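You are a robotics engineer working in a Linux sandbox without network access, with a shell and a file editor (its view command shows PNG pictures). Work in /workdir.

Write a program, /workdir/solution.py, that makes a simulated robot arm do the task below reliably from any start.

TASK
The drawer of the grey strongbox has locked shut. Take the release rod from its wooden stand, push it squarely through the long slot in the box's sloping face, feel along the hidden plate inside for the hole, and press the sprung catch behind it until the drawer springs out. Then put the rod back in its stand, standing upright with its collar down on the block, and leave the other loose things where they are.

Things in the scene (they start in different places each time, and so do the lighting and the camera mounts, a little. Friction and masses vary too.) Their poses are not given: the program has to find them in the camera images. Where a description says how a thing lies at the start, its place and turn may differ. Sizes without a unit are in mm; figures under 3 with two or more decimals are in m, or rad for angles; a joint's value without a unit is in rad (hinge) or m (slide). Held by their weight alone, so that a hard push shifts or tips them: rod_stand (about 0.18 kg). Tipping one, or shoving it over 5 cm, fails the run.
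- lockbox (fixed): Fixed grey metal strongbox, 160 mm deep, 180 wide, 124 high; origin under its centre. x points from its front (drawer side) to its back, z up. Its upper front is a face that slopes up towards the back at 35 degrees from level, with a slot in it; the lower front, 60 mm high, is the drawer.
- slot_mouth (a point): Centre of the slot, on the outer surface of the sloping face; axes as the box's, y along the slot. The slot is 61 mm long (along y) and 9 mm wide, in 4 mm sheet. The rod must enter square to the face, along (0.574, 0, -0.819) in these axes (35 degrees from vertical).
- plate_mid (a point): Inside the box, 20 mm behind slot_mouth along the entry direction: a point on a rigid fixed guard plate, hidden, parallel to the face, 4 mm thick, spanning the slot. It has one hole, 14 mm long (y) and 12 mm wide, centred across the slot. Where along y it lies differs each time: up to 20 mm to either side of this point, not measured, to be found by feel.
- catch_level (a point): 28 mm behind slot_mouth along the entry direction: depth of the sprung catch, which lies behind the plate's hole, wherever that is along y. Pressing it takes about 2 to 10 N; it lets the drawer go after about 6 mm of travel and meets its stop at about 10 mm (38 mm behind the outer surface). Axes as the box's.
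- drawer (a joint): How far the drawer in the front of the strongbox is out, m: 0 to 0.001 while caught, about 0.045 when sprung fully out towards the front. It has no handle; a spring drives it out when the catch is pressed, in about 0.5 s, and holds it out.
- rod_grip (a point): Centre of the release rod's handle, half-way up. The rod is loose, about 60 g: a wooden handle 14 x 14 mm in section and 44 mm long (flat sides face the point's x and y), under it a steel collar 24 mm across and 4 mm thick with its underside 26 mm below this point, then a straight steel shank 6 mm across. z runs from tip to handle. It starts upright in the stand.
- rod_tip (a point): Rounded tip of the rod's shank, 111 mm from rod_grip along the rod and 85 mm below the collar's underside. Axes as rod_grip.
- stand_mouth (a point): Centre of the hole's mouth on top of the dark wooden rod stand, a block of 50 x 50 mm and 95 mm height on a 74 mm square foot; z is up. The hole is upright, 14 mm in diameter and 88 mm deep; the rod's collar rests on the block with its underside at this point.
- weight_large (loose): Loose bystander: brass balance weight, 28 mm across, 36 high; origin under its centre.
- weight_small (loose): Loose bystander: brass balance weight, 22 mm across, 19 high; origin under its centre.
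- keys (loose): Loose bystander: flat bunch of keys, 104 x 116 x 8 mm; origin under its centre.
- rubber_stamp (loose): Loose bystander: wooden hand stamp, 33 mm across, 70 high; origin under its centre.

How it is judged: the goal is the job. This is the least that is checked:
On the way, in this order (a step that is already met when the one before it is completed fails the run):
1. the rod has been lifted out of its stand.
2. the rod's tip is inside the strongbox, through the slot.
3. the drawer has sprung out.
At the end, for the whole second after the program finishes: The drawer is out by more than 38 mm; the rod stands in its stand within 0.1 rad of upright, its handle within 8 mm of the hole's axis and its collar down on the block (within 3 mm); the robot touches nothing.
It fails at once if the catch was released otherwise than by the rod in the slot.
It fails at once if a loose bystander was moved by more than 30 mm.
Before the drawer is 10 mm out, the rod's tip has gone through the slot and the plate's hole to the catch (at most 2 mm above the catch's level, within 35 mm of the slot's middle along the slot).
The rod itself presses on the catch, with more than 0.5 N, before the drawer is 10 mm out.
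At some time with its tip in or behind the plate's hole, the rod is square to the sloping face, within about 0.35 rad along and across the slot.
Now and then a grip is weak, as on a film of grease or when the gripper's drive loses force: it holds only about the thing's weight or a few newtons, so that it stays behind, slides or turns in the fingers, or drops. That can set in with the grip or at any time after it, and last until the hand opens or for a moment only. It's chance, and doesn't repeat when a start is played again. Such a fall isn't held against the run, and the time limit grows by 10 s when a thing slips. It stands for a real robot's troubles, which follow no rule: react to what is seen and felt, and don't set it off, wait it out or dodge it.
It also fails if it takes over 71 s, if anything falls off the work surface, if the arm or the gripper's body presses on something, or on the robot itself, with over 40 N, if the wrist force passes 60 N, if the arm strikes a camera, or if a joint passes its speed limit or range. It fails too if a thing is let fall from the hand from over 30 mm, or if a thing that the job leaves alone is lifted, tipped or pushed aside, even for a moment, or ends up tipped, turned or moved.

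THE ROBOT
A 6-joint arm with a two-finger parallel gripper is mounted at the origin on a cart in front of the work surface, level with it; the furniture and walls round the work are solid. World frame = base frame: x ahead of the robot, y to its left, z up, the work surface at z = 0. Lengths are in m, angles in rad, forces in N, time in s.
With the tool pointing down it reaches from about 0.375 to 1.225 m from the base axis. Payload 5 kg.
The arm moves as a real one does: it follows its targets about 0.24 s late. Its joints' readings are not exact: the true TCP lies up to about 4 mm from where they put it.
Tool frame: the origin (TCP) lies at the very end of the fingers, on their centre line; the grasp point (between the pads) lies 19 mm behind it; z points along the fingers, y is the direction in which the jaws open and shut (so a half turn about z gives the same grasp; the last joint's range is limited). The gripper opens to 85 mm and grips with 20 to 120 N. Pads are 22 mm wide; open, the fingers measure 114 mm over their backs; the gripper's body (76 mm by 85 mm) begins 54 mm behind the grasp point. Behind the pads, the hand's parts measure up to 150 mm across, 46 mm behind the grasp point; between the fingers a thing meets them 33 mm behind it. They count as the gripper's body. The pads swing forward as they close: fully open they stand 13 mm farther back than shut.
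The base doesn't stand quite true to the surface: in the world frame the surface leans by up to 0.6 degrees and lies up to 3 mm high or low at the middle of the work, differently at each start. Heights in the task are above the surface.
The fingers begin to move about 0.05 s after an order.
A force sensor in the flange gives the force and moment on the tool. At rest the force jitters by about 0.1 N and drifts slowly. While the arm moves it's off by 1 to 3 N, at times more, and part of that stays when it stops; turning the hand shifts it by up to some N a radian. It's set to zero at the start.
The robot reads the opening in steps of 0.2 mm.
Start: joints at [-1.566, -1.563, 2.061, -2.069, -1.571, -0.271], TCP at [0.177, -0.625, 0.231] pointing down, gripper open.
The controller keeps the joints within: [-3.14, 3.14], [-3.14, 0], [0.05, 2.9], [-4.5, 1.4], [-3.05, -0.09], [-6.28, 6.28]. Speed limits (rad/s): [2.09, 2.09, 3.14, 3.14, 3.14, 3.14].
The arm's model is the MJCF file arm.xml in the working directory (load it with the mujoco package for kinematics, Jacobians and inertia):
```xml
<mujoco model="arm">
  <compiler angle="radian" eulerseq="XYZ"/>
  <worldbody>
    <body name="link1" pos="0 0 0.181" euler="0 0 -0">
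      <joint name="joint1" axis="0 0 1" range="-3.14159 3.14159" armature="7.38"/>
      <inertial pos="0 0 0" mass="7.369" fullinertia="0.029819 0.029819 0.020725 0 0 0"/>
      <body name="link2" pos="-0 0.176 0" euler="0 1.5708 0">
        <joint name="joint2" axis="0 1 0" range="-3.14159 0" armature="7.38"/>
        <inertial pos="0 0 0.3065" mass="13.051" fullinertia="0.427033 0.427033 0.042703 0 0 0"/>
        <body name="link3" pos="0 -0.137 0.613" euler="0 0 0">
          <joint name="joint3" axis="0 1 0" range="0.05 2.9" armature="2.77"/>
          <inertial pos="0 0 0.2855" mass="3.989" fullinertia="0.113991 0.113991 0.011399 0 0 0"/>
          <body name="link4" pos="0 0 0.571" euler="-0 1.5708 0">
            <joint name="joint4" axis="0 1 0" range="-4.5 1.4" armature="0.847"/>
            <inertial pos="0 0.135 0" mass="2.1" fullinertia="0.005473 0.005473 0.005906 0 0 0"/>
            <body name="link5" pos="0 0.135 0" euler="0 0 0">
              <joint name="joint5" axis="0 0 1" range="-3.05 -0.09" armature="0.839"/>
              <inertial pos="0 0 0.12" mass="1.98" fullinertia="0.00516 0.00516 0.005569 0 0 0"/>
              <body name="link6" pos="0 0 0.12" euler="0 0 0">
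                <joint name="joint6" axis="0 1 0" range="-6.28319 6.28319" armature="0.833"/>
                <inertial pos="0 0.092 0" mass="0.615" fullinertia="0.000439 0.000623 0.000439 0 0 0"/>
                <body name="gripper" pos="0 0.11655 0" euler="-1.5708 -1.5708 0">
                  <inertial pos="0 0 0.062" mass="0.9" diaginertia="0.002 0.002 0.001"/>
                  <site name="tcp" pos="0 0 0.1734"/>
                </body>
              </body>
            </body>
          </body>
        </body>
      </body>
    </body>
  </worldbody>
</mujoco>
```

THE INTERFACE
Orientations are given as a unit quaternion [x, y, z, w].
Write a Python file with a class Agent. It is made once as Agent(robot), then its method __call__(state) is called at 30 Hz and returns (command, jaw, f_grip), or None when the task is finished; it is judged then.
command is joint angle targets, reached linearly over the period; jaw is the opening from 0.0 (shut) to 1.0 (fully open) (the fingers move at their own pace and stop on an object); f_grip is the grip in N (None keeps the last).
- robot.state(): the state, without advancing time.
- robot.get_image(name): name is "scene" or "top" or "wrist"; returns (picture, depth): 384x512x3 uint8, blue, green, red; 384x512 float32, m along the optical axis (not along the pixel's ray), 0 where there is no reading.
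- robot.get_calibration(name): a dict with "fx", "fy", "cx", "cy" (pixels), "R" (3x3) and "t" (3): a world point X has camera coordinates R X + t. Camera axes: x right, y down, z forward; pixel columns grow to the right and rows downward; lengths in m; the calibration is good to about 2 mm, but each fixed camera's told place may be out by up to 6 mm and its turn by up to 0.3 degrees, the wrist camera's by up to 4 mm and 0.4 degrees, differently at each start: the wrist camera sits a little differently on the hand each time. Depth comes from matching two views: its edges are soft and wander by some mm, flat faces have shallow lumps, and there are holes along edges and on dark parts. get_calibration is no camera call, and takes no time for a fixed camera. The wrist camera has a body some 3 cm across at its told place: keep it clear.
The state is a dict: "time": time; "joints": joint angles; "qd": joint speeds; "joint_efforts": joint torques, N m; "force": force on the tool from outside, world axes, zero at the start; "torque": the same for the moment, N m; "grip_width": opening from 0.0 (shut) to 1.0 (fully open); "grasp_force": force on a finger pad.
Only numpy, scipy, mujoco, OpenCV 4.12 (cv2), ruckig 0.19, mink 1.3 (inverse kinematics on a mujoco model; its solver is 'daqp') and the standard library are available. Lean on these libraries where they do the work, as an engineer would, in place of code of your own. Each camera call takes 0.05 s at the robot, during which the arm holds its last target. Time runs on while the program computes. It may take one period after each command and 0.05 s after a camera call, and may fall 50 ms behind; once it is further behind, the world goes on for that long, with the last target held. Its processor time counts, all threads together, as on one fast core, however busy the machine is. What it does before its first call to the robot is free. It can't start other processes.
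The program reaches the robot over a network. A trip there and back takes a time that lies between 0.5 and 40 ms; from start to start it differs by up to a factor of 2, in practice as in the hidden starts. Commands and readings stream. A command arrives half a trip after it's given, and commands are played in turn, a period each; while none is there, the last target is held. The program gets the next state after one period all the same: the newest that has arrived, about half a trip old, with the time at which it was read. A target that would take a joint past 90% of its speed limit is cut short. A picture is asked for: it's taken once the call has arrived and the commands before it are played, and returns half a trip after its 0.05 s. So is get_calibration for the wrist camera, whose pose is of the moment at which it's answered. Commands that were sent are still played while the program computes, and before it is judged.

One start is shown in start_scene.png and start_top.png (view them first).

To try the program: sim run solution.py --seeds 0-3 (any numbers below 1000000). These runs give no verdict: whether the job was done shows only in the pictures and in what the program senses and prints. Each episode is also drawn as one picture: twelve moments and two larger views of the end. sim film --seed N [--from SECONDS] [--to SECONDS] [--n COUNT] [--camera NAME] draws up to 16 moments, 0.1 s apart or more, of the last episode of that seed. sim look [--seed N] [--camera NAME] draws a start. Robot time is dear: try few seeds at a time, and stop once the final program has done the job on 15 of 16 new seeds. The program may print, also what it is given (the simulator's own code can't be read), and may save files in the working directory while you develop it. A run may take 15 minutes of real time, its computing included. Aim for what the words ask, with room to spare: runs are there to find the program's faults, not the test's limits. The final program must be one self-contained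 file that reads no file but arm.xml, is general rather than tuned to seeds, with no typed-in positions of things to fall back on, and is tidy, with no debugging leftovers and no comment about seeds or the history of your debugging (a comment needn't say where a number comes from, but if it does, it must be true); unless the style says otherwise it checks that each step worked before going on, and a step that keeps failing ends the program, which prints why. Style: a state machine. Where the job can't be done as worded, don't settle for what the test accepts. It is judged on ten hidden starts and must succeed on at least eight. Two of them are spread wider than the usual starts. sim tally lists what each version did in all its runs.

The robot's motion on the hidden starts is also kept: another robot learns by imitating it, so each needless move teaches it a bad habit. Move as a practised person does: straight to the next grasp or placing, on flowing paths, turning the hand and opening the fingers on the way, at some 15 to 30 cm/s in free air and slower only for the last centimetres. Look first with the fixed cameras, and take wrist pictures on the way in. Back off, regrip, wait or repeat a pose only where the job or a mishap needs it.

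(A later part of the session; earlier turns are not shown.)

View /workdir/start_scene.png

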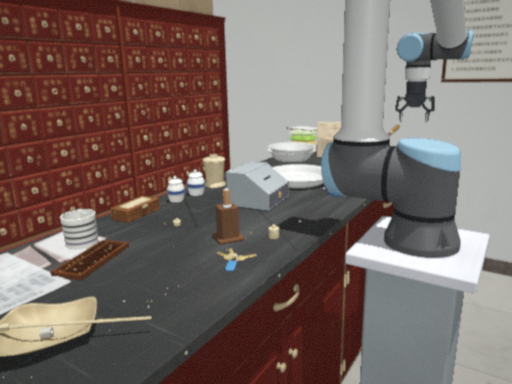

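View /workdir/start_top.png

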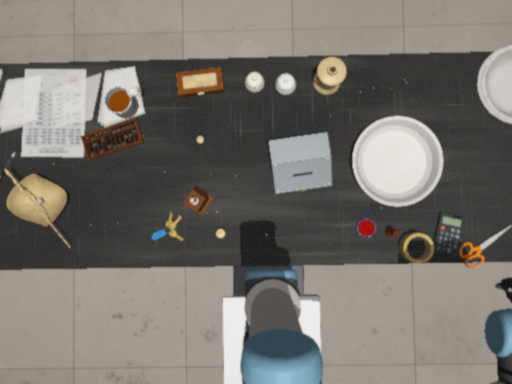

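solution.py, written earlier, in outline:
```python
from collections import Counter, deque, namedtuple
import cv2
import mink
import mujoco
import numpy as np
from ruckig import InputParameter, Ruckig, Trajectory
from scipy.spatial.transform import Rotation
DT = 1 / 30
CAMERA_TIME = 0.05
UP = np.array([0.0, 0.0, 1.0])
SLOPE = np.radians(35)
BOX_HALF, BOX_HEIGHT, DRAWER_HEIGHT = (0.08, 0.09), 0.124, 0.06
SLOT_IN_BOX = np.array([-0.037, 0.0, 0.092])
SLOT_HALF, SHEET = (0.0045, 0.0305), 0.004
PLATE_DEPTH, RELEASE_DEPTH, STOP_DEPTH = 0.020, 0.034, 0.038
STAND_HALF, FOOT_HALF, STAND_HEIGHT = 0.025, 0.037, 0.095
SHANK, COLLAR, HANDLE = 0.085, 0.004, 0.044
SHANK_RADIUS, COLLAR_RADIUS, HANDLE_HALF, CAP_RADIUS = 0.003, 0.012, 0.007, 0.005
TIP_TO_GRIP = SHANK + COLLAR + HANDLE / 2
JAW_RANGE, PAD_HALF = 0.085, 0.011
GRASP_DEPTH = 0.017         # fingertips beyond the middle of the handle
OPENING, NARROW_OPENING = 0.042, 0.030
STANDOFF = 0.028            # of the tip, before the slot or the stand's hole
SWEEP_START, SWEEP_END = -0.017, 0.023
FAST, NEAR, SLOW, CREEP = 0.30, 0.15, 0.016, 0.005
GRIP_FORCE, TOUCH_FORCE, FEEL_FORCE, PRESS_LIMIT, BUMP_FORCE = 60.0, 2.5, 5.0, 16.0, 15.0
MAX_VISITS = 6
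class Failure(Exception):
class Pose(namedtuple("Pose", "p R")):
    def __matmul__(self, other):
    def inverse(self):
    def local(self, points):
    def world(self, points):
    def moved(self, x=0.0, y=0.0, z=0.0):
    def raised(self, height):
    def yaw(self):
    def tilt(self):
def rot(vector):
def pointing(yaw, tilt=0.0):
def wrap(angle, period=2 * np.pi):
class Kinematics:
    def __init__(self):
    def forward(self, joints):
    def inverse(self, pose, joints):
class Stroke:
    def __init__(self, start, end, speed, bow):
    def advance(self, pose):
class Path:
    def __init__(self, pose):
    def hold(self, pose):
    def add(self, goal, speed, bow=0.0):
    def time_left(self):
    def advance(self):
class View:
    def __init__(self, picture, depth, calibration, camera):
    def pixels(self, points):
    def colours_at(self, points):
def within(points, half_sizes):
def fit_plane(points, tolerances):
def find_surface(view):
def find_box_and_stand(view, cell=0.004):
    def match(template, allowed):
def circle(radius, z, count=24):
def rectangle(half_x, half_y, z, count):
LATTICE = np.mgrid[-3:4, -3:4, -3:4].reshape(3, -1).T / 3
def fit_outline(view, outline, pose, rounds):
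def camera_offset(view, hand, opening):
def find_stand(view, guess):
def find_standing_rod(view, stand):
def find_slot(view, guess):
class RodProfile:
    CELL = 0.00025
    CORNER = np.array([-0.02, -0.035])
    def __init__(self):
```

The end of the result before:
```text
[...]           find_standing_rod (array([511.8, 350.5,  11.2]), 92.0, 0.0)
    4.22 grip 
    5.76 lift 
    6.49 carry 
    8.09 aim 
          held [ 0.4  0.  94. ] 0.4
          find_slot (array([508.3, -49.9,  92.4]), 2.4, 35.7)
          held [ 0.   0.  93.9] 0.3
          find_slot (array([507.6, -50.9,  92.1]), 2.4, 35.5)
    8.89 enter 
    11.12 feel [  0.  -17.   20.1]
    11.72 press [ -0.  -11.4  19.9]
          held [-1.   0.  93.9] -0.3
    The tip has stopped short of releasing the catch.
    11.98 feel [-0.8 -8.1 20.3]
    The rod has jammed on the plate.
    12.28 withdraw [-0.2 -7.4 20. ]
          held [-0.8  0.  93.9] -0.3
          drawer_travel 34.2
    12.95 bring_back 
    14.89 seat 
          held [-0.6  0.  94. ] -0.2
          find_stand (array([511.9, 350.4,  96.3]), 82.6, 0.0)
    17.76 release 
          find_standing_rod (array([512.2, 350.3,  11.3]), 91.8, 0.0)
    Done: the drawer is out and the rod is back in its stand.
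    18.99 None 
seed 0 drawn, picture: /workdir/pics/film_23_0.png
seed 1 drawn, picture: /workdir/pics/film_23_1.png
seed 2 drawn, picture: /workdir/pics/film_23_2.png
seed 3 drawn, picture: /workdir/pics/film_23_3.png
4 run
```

```bash
cd /workdir; cat > tr.py <<'E'
import pickle,sys
from solution import *
np.set_printoptions(precision=2,suppress=True,linewidth=170)
log,p=pickle.load(open(f'data/r_0.{sys.argv[1]}.pkl','rb'));slot=Pose(*p[-1][int(sys.argv[5]) if len(sys.argv)>5 else 7])
for st,h,c,n,push,tip in [l for l in log if float(sys.argv[2])<l[0]['time']<float(sys.argv[3])][::int(sys.argv[4])]:
    print('%.2f'%st['time'],n,None if tip is None else tip*1e3,(c[0]-h[0])@slot.R*1e3,'%.1f'%push,st['force']@slot.R,round(st['grip_width']*85,1),round(st['grasp_force']))
E
cat > pv.py <<'E'
import pickle,sys,cv2,numpy as np
l=[]
for a in sys.argv[1:]:
    k,*ts=a.split(':');log,p=pickle.load(open(f'data/r_0.{k}.pkl','rb'))
    for x in p:
        if not ts or float(ts[0])<=x[5]<=float(ts[1]):l.append(cv2.putText(x[0].copy(),'%s %.2f'%(k,x[5]),(5,20),0,.6,(0,255,0),2))
while len(l)%3:l.append(l[0]*0)
cv2.imwrite('a.png',np.vstack([np.hstack(l[i:i+3]) for i in range(0,len(l),3)]))
E
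python tr.py 04141 15.6 17.2 1; python tr.py 05275 11 13.2 2; python tr.py 05275 15.8 18.8 2 6;python pv.py 04864:12:14 04141:17:18 05275:12:14 04306:12.5:13.2
```

View /workdir/a.png

```text
15.63 enter [ -0.12 -17.05  18.81] [0.1  0.04 1.68] -0.5 [-0.22 -5.21 -0.67] 13.1 58
15.67 enter [ -0.12 -17.06  19.06] [0.1  0.04 1.6 ] -0.4 [-0.05 -5.47 -0.95] 13.1 58
15.70 enter [ -0.11 -17.05  19.27] [0.09 0.04 1.55] -0.3 [-0.18 -5.14 -0.98] 13.1 58
15.73 enter [ -0.11 -17.06  19.48] [0.09 0.05 1.51] -0.4 [ 0.2  -5.99 -0.76] 13.1 58
15.77 enter [ -0.09 -17.04  19.67] [0.08 0.03 1.48] 0.2 [ 0.16 -6.28 -2.14] 13.1 58
15.80 enter [ -0.05 -17.02  19.84] [0.05 0.01 1.48] 2.2 [-0.35 -6.27 -4.68] 13.1 59
15.83 feel [  0.03 -16.95  19.99] [-0.03  0.54 -0.  ] 5.2 [-0.83 -6.8  -8.2 ] 13.1 59
15.87 feel [  0.11 -16.92  20.13] [-0.1   1.04 -0.17] 8.8 [ -1.68  -6.9  -11.86] 13.1 60
15.90 feel [  0.2  -16.86  20.25] [-0.18  1.53 -0.34] 12.3 [ -2.19  -7.96 -15.3 ] 13.1 60
15.93 feel [  0.3  -16.79  20.32] [-0.26  2.   -0.46] 14.9 [ -2.52  -8.73 -16.92] 13.1 60
15.97 feel [  0.31 -16.67  20.33] [-0.27  2.41 -0.53] 15.3 [ -2.41  -9.21 -16.23] 13.1 60
16.00 feel [  0.28 -16.58  20.3 ] [-0.24  2.85 -0.56] 14.4 [ -2.3   -9.12 -15.06] 13.1 60
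16.03 feel [  0.21 -16.48  20.28] [-0.18  3.26 -0.59] 13.1 [ -2.47  -9.42 -13.72] 13.1 60
16.07 feel [  0.2  -16.25  20.21] [-0.17  3.56 -0.55] 11.3 [ -1.36  -9.22 -11.49] 13.1 60
16.10 feel [  0.19 -15.95  20.14] [-0.16  3.79 -0.51] 9.3 [-0.17 -8.22 -9.65] 13.1 60
16.13 feel [  0.17 -15.61  20.07] [-0.15  3.98 -0.45] 7.4 [-0.25 -7.96 -7.57] 13.1 59
16.17 feel [  0.17 -15.2   19.99] [-0.14  4.11 -0.38] 5.6 [ 0.7  -7.74 -6.17] 13.1 59
16.20 feel [  0.15 -14.76  19.93] [-0.12  4.2  -0.31] 4.6 [ 0.03 -7.41 -5.47] 13.1 59
16.23 feel [  0.11 -14.3   19.87] [-0.09  4.27 -0.25] 3.7 [ 0.48 -7.17 -4.46] 13.1 59
16.27 feel [  0.07 -13.83  19.83] [-0.06  4.34 -0.19] 2.8 [ 0.24 -7.56 -3.57] 13.1 59
16.30 feel [  0.05 -13.35  19.79] [-0.04  4.39 -0.14] 2.0 [ 0.5  -7.29 -2.89] 13.1 59
16.33 feel [  0.02 -12.85  19.76] [-0.01  4.43 -0.09] 1.5 [ 0.77 -6.55 -2.59] 13.1 59
16.37 feel [  0.01 -12.34  19.73] [-0.01  4.45 -0.04] 1.3 [ 0.29 -6.01 -2.57] 13.1 59
16.40 press [ -0.01 -11.85  19.72] [ 0.01  3.96 -0.  ] 1.1 [ 0.33 -5.95 -2.17] 13.1 59
16.43 press [ -0.02 -11.31  19.7 ] [0.01 3.43 0.19] 1.0 [ 0.72 -6.17 -2.32] 13.1 59
16.47 press [ -0.03 -10.8   19.7 ] [0.02 2.93 0.59] 0.8 [ 0.41 -6.35 -1.84] 13.1 59
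16.50 press [ -0.04 -10.31  19.71] [0.03 2.45 1.11] 0.6 [ 0.31 -6.29 -1.86] 13.1 59
16.53 press [-0.02 -9.84 19.71] [0.02 2.   1.64] 0.7 [ 0.48 -6.98 -1.98] 13.1 59
16.57 press [ 0.01 -9.44 19.74] [-0.    1.62  2.15] 1.1 [ 0.06 -6.63 -2.78] 13.1 59
16.60 press [ 0.01 -9.12 19.82] [-0.01  1.31  2.59] 2.2 [ 0.42 -7.18 -4.04] 13.1 59
16.63 press [ 0.06 -8.85 19.95] [-0.05  1.06  3.  ] 4.1 [ 0.24 -8.16 -6.71] 13.1 59
16.67 feel [ 0.57 -8.61 20.13] [-0.11  0.54 -0.03] 8.3 [ -0.62  -9.33 -12.47] 13.1 60
16.77 feel [ 1.22 -7.88 20.83] [-0.68  0.4  -0.85] 25.7 [ -4.   -14.66 -41.49] 13.1 64
16.81 feel [ 1.46 -7.66 21.01] [-0.55 -1.13 -4.84] 44.8 [ -5.46 -16.76 -50.6 ] 13.1 66
16.84 feel [ 1.64 -7.51 21.07] [-0.72 -1.27 -4.9 ] 48.8 [ -5.76 -17.18 -49.42] 13.1 66
16.88 feel [ 1.49 -7.55 21.06] [-0.64 -1.25 -4.89] 44.5 [ -5.24 -16.31 -41.93] 13.1 65
16.91 feel [ 1.32 -7.61 20.8 ] [-0.51 -1.21 -4.62] 30.8 [ -3.06 -12.37 -22.05] 13.1 62
16.94 feel [ 0.91 -7.9  20.43] [-0.17 -0.95 -4.25] 12.2 [ 0.21 -7.82 -4.85] 13.1 59
16.98 withdraw [ 0.66 -8.11 19.9 ] [ 0.07 -0.75 -3.75] 1.7 [ 0.1  -5.36 -0.98] 13.1 58
17.01 withdraw [ 0.56 -8.26 19.32] [ 0.18 -0.59 -3.34] -0.3 [ 0.31 -5.54 -0.84] 13.1 58
17.04 withdraw [ 0.57 -8.37 18.76] [ 0.19 -0.46 -3.25] -0.4 [ 0.37 -5.44 -0.88] 13.1 58
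17.07 withdraw [ 0.61 -8.47 18.25] [ 0.16 -0.34 -3.66] -0.7 [ 0.43 -5.38 -0.32] 13.1 58
17.11 withdraw [ 0.65 -8.52 17.82] [ 0.13 -0.25 -4.73] -0.8 [ 0.62 -5.79 -0.68] 13.1 58
17.14 withdraw [ 0.68 -8.59 17.44] [ 0.11 -0.14 -6.58] -0.7 [ 0.49 -6.08 -0.52] 13.1 58
17.18 withdraw [ 0.71 -8.64 17.05] [ 0.07 -0.03 -9.1 ] -1.0 [ 0.82 -6.32 -0.03] 13.1 58
11.03 enter [ -0.13 -17.02  19.14] [0.11 0.02 1.68] -0.3 [-0.45 -0.48 -0.69] 13.1 58
11.09 enter [ -0.12 -17.01  19.58] [0.1  0.01 1.58] -0.2 [-0.62 -0.95 -0.52] 13.1 58
11.16 enter [ -0.08 -17.02  19.95] [0.07 0.01 1.53] 2.1 [-0.86 -1.23 -3.67] 13.1 58
11.22 feel [  0.02 -17.    20.27] [-0.01  1.07 -0.16] 7.2 [-1.23 -0.78 -9.23] 13.1 59
11.29 feel [  0.16 -16.95  20.52] [-0.12  2.1  -0.49] 13.0 [ -1.95  -1.32 -14.55] 13.1 60
11.36 feel [  0.16 -16.77  20.51] [-0.12  2.98 -0.56] 9.6 [-1.47 -0.54 -6.88] 13.1 59
11.43 feel [  0.15 -16.23  20.4 ] [-0.12  3.53 -0.44] 3.9 [-0.4  -0.02 -4.61] 13.1 59
11.49 feel [  0.11 -15.64  20.27] [-0.09  3.98 -0.28] 1.7 [-1.01 -0.61 -1.46] 13.1 58
11.56 press [ -0.05 -14.89  20.2 ] [ 0.04  3.75 -0.16] -0.2 [-1.16 -1.28 -0.44] 13.1 58
11.62 press [ -0.11 -13.99  20.13] [0.09 2.88 0.48] -0.7 [-0.73 -2.11  0.24] 13.1 58
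11.69 press [ -0.11 -13.09  20.1 ] [0.1  2.02 1.57] -0.2 [-0.65 -0.74 -0.23] 13.1 58
11.76 press [ -0.08 -12.38  20.17] [0.07 1.36 2.56] -0.2 [-0.15 -1.71 -0.34] 13.1 58
11.82 press [ -0.08 -11.89  20.48] [0.07 0.92 3.31] 0.1 [-0.2  -1.12 -0.6 ] 13.1 58
11.89 press [ -0.07 -11.56  21.04] [0.06 0.64 3.82] -0.2 [-0.58 -1.3  -0.3 ] 13.1 58
11.96 press [ -0.08 -11.35  21.79] [0.07 0.47 4.14] 0.3 [-0.33 -1.49 -0.83] 13.1 58
12.03 press [ -0.08 -11.21  22.65] [0.07 0.37 4.34] 0.0 [-0.39 -1.26 -0.17] 13.1 58
12.09 press [ -0.1  -11.14  23.61] [0.09 0.34 4.46] -0.4 [-0.85 -1.16 -0.29] 13.1 58
12.16 press [ -0.09 -11.02  24.59] [0.08 0.27 4.53] -0.4 [-1.29 -1.62 -0.38] 13.1 58
12.22 press [ -0.08 -10.95  25.62] [0.07 0.25 4.58] -0.3 [-0.56 -1.08  0.06] 13.1 58
12.29 press [ -0.09 -10.89  26.66] [0.08 0.24 4.6 ] -0.3 [-0.75 -1.21 -0.1 ] 13.1 58
12.36 press [ -0.1  -10.82  27.71] [0.08 0.21 4.61] 0.1 [-0.5  -1.66 -0.89] 13.1 58
12.43 press [ -0.   -10.77  28.73] [0.01 0.21 4.66] 5.1 [-1.57 -1.68 -5.58] 13.1 59
12.49 press [ -0.01 -10.75  29.77] [0.01 0.23 4.69] 4.8 [-1.54 -0.98 -5.32] 13.1 59
12.56 press [  0.   -10.71  30.82] [0.01 0.24 4.7 ] 6.9 [-1.92 -1.71 -9.47] 13.1 60
12.62 press [  0.02 -10.68  31.87] [-0.    0.25  4.71] 6.8 [-1.78 -1.44 -5.34] 13.1 59
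12.69 press [ -0.03 -10.6   32.97] [0.03 0.21 4.43] 2.4 [-0.79 -0.11 -2.75] 13.1 59
12.76 press [ -0.03 -10.54  34.04] [0.03 0.15 3.46] 2.7 [-0.86 -0.78 -3.56] 13.1 59
12.82 press [  0.01 -10.49  35.07] [-0.01  0.1   2.43] 3.2 [-1.04 -1.18 -4.06] 13.1 59
12.89 press [ -0.   -10.47  35.91] [0.   0.08 1.59] 3.2 [-1.28 -1.66 -3.84] 13.1 59
12.96 press [  0.   -10.43  36.5 ] [-0.    0.04  1.  ] 2.9 [-0.49 -1.25 -3.12] 13.1 59
13.11 withdraw [  0.66 -10.41  36.3 ] [0.02 0.02 0.13] 2.9 [-0.5  -1.01 -3.37] 13.1 59
13.18 withdraw [  0.67 -10.42  36.43] [ 0.02  0.03 -1.38] 3.0 [-0.86 -1.   -3.71] 13.1 59
15.82 seat [ -81.3  -372.91 -112.34] [  3.18 -30.11   5.06] 0.3 [ 0.57 -2.07 -0.02] 13.1 58
15.97 seat [ -88.56 -390.98 -113.44] [  1.16 -11.66   2.65] -0.5 [ 0.85 -1.33  0.86] 13.1 58
16.04 seat [ -90.29 -395.22 -113.73] [ 0.75 -7.25  4.34] -0.3 [-0.05 -1.07  0.58] 13.1 58
16.11 seat [ -91.53 -397.96 -113.78] [ 0.52 -4.34  8.51] -0.4 [-0.78 -1.27  0.44] 13.1 58
16.18 seat [ -92.46 -399.72 -113.4 ] [ 0.32 -2.48 13.96] -0.2 [ 0.41 -1.2   0.18] 13.1 58
16.24 seat [ -93.75 -400.75 -112.21] [ 0.27 -1.31 18.81] -0.3 [ 0.66 -0.5   0.56] 13.1 58
16.31 seat [ -95.54 -401.35 -109.87] [ 0.19 -0.62 21.52] 0.4 [ 0.18 -1.82 -0.71] 13.1 58
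16.38 seat [ -97.96 -401.65 -106.48] [ 0.13 -0.23 20.95] 0.2 [ 0.36 -0.84  0.46] 13.1 58
16.44 seat [-100.79 -401.75 -102.44] [ 0.1  -0.07 17.38] -0.4 [ 0.56 -1.71  0.56] 13.1 58
16.51 seat [-103.66 -401.76  -98.37] [ 0.1  -0.02 13.23] -0.7 [ 0.22 -0.64  0.77] 13.1 58
16.57 seat [-106.12 -401.72  -94.89] [ 0.13 -0.   10.77] -0.3 [-0.5  -1.32  0.5 ] 13.1 58
16.64 seat [-107.97 -401.69  -92.24] [0.13 0.   9.67] -0.8 [ 0.11 -0.76  0.96] 13.1 58
16.71 seat [-109.35 -401.69  -90.17] [ 0.1  -0.    9.31] -0.7 [-0.15 -0.92  0.73] 13.1 58
16.77 seat [-110.59 -401.68  -88.32] [ 0.06 -0.01  9.22] -0.5 [-0.5  -0.92  0.79] 13.1 58
16.84 seat [-111.8  -401.67  -86.55] [ 0.04 -0.01  9.21] -0.5 [-0.32 -1.03  0.52] 13.1 58
16.91 seat [-113.01 -401.65  -84.8 ] [ 0.04 -0.01  9.22] 0.4 [ 0.32 -0.45 -0.75] 13.1 58
16.98 seat [-114.23 -401.65  -83.07] [ 0.03 -0.    9.23] -0.4 [ 0.55 -1.05  0.97] 13.1 58
17.04 seat [-115.47 -401.62  -81.32] [ 0.04 -0.01  9.01] -0.6 [-0.16 -0.94  0.74] 13.1 58
17.11 seat [-116.69 -401.62  -79.59] [0.04 0.   8.32] 0.1 [ 0.07 -1.65  0.47] 13.1 58
17.18 seat [-117.91 -401.59  -77.87] [ 0.05 -0.01  8.68] -0.5 [-0.62 -0.72  0.76] 13.1 58
17.24 seat [-119.02 -401.58  -76.26] [ 0.03 -0.01 11.97] -0.4 [ 0.09 -1.22  0.44] 13.1 58
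17.31 seat [-120.15 -401.57  -74.66] [ 0.03 -0.01 17.96] 0.0 [-0.08 -1.52  0.16] 13.1 58
17.38 seat [-121.51 -401.61  -72.59] [-0.05  0.02 25.01] 0.6 [-0.18 -1.75 -0.13] 13.1 58
17.44 seat [-123.62 -401.63  -69.44] [-0.13  0.03 31.22] -0.4 [-0.15 -1.01  1.11] 13.1 58
17.51 seat [-126.67 -401.63  -64.96] [-0.21  0.05 35.78] -0.2 [ 0.39 -1.23  0.35] 13.1 58
17.57 seat [-130.66 -401.61  -59.24] [-0.26  0.06 38.28] 0.5 [ 0.73 -1.32 -0.03] 13.1 58
17.64 seat [-135.35 -401.55  -52.56] [-0.29  0.07 37.93] 0.5 [-0.67 -1.14  0.08] 13.1 58
17.71 seat [-140.41 -401.48  -45.41] [-0.28  0.07 34.23] -0.3 [-0.   -0.21  0.78] 13.1 58
17.77 seat [-145.49 -401.39  -38.21] [-0.28  0.05 27.7 ] -0.5 [-0.45 -0.68  0.8 ] 13.1 58
17.84 seat [-150.27 -401.27  -31.61] [-0.19  0.03 20.12] -0.3 [ 0.24 -1.26  0.4 ] 13.1 58
17.91 seat [-154.24 -401.14  -26.21] [-0.06  0.   13.43] -0.5 [-0.23 -0.75  0.45] 13.1 58
17.98 seat [-157.2  -401.04  -22.18] [ 0.04 -0.02  8.44] -0.5 [-0.42 -1.3   0.42] 13.1 58
18.04 seat [-159.15 -400.99  -19.49] [ 0.09 -0.03  5.11] -0.3 [-0.3  -0.42  0.46] 13.1 58
18.11 seat [-160.35 -400.98  -17.8 ] [ 0.1  -0.03  3.37] 0.3 [-0.09 -1.72  0.41] 13.1 58
18.18 seat [-161.06 -400.99  -16.75] [ 0.09 -0.02  2.44] 0.4 [ 0.64 -1.13  0.1 ] 13.1 58
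18.24 seat [-161.51 -400.99  -16.09] [ 0.08 -0.02  1.97] 0.8 [ 0.84 -2.04 -0.42] 13.1 58
18.31 seat [-161.82 -400.99  -15.59] [ 0.06 -0.02  1.72] 0.8 [ 0.26 -1.98 -0.21] 13.1 58
18.38 seat [-162.1  -401.01  -15.21] [ 0.06 -0.    1.58] 0.4 [ 0.2  -1.97 -0.01] 13.1 58
18.44 seat [-162.34 -401.    -14.87] [ 0.06 -0.01  1.5 ] 1.0 [-0.13 -1.56 -0.71] 13.1 58
18.51 release None [-0.15  0.03 -0.03] 0.0 [-1.12 -1.42 -6.59] 13.1 59
18.57 release None [-0.33  0.06 -0.15] 0.0 [ 0.05 -1.91  0.14] 15.6 0
18.64 release None [-0.01  0.   -0.47] 0.0 [-0.15 -1.71 -0.19] 25.1 0
18.71 release None [ 0.02 -0.01 -0.41] 0.0 [ 0.04 -1.61 -0.38] 35.0 0
18.77 release None [ 0.01 -0.01 -0.93] 0.0 [-0.18 -1.9  -0.04] 41.8 0
```

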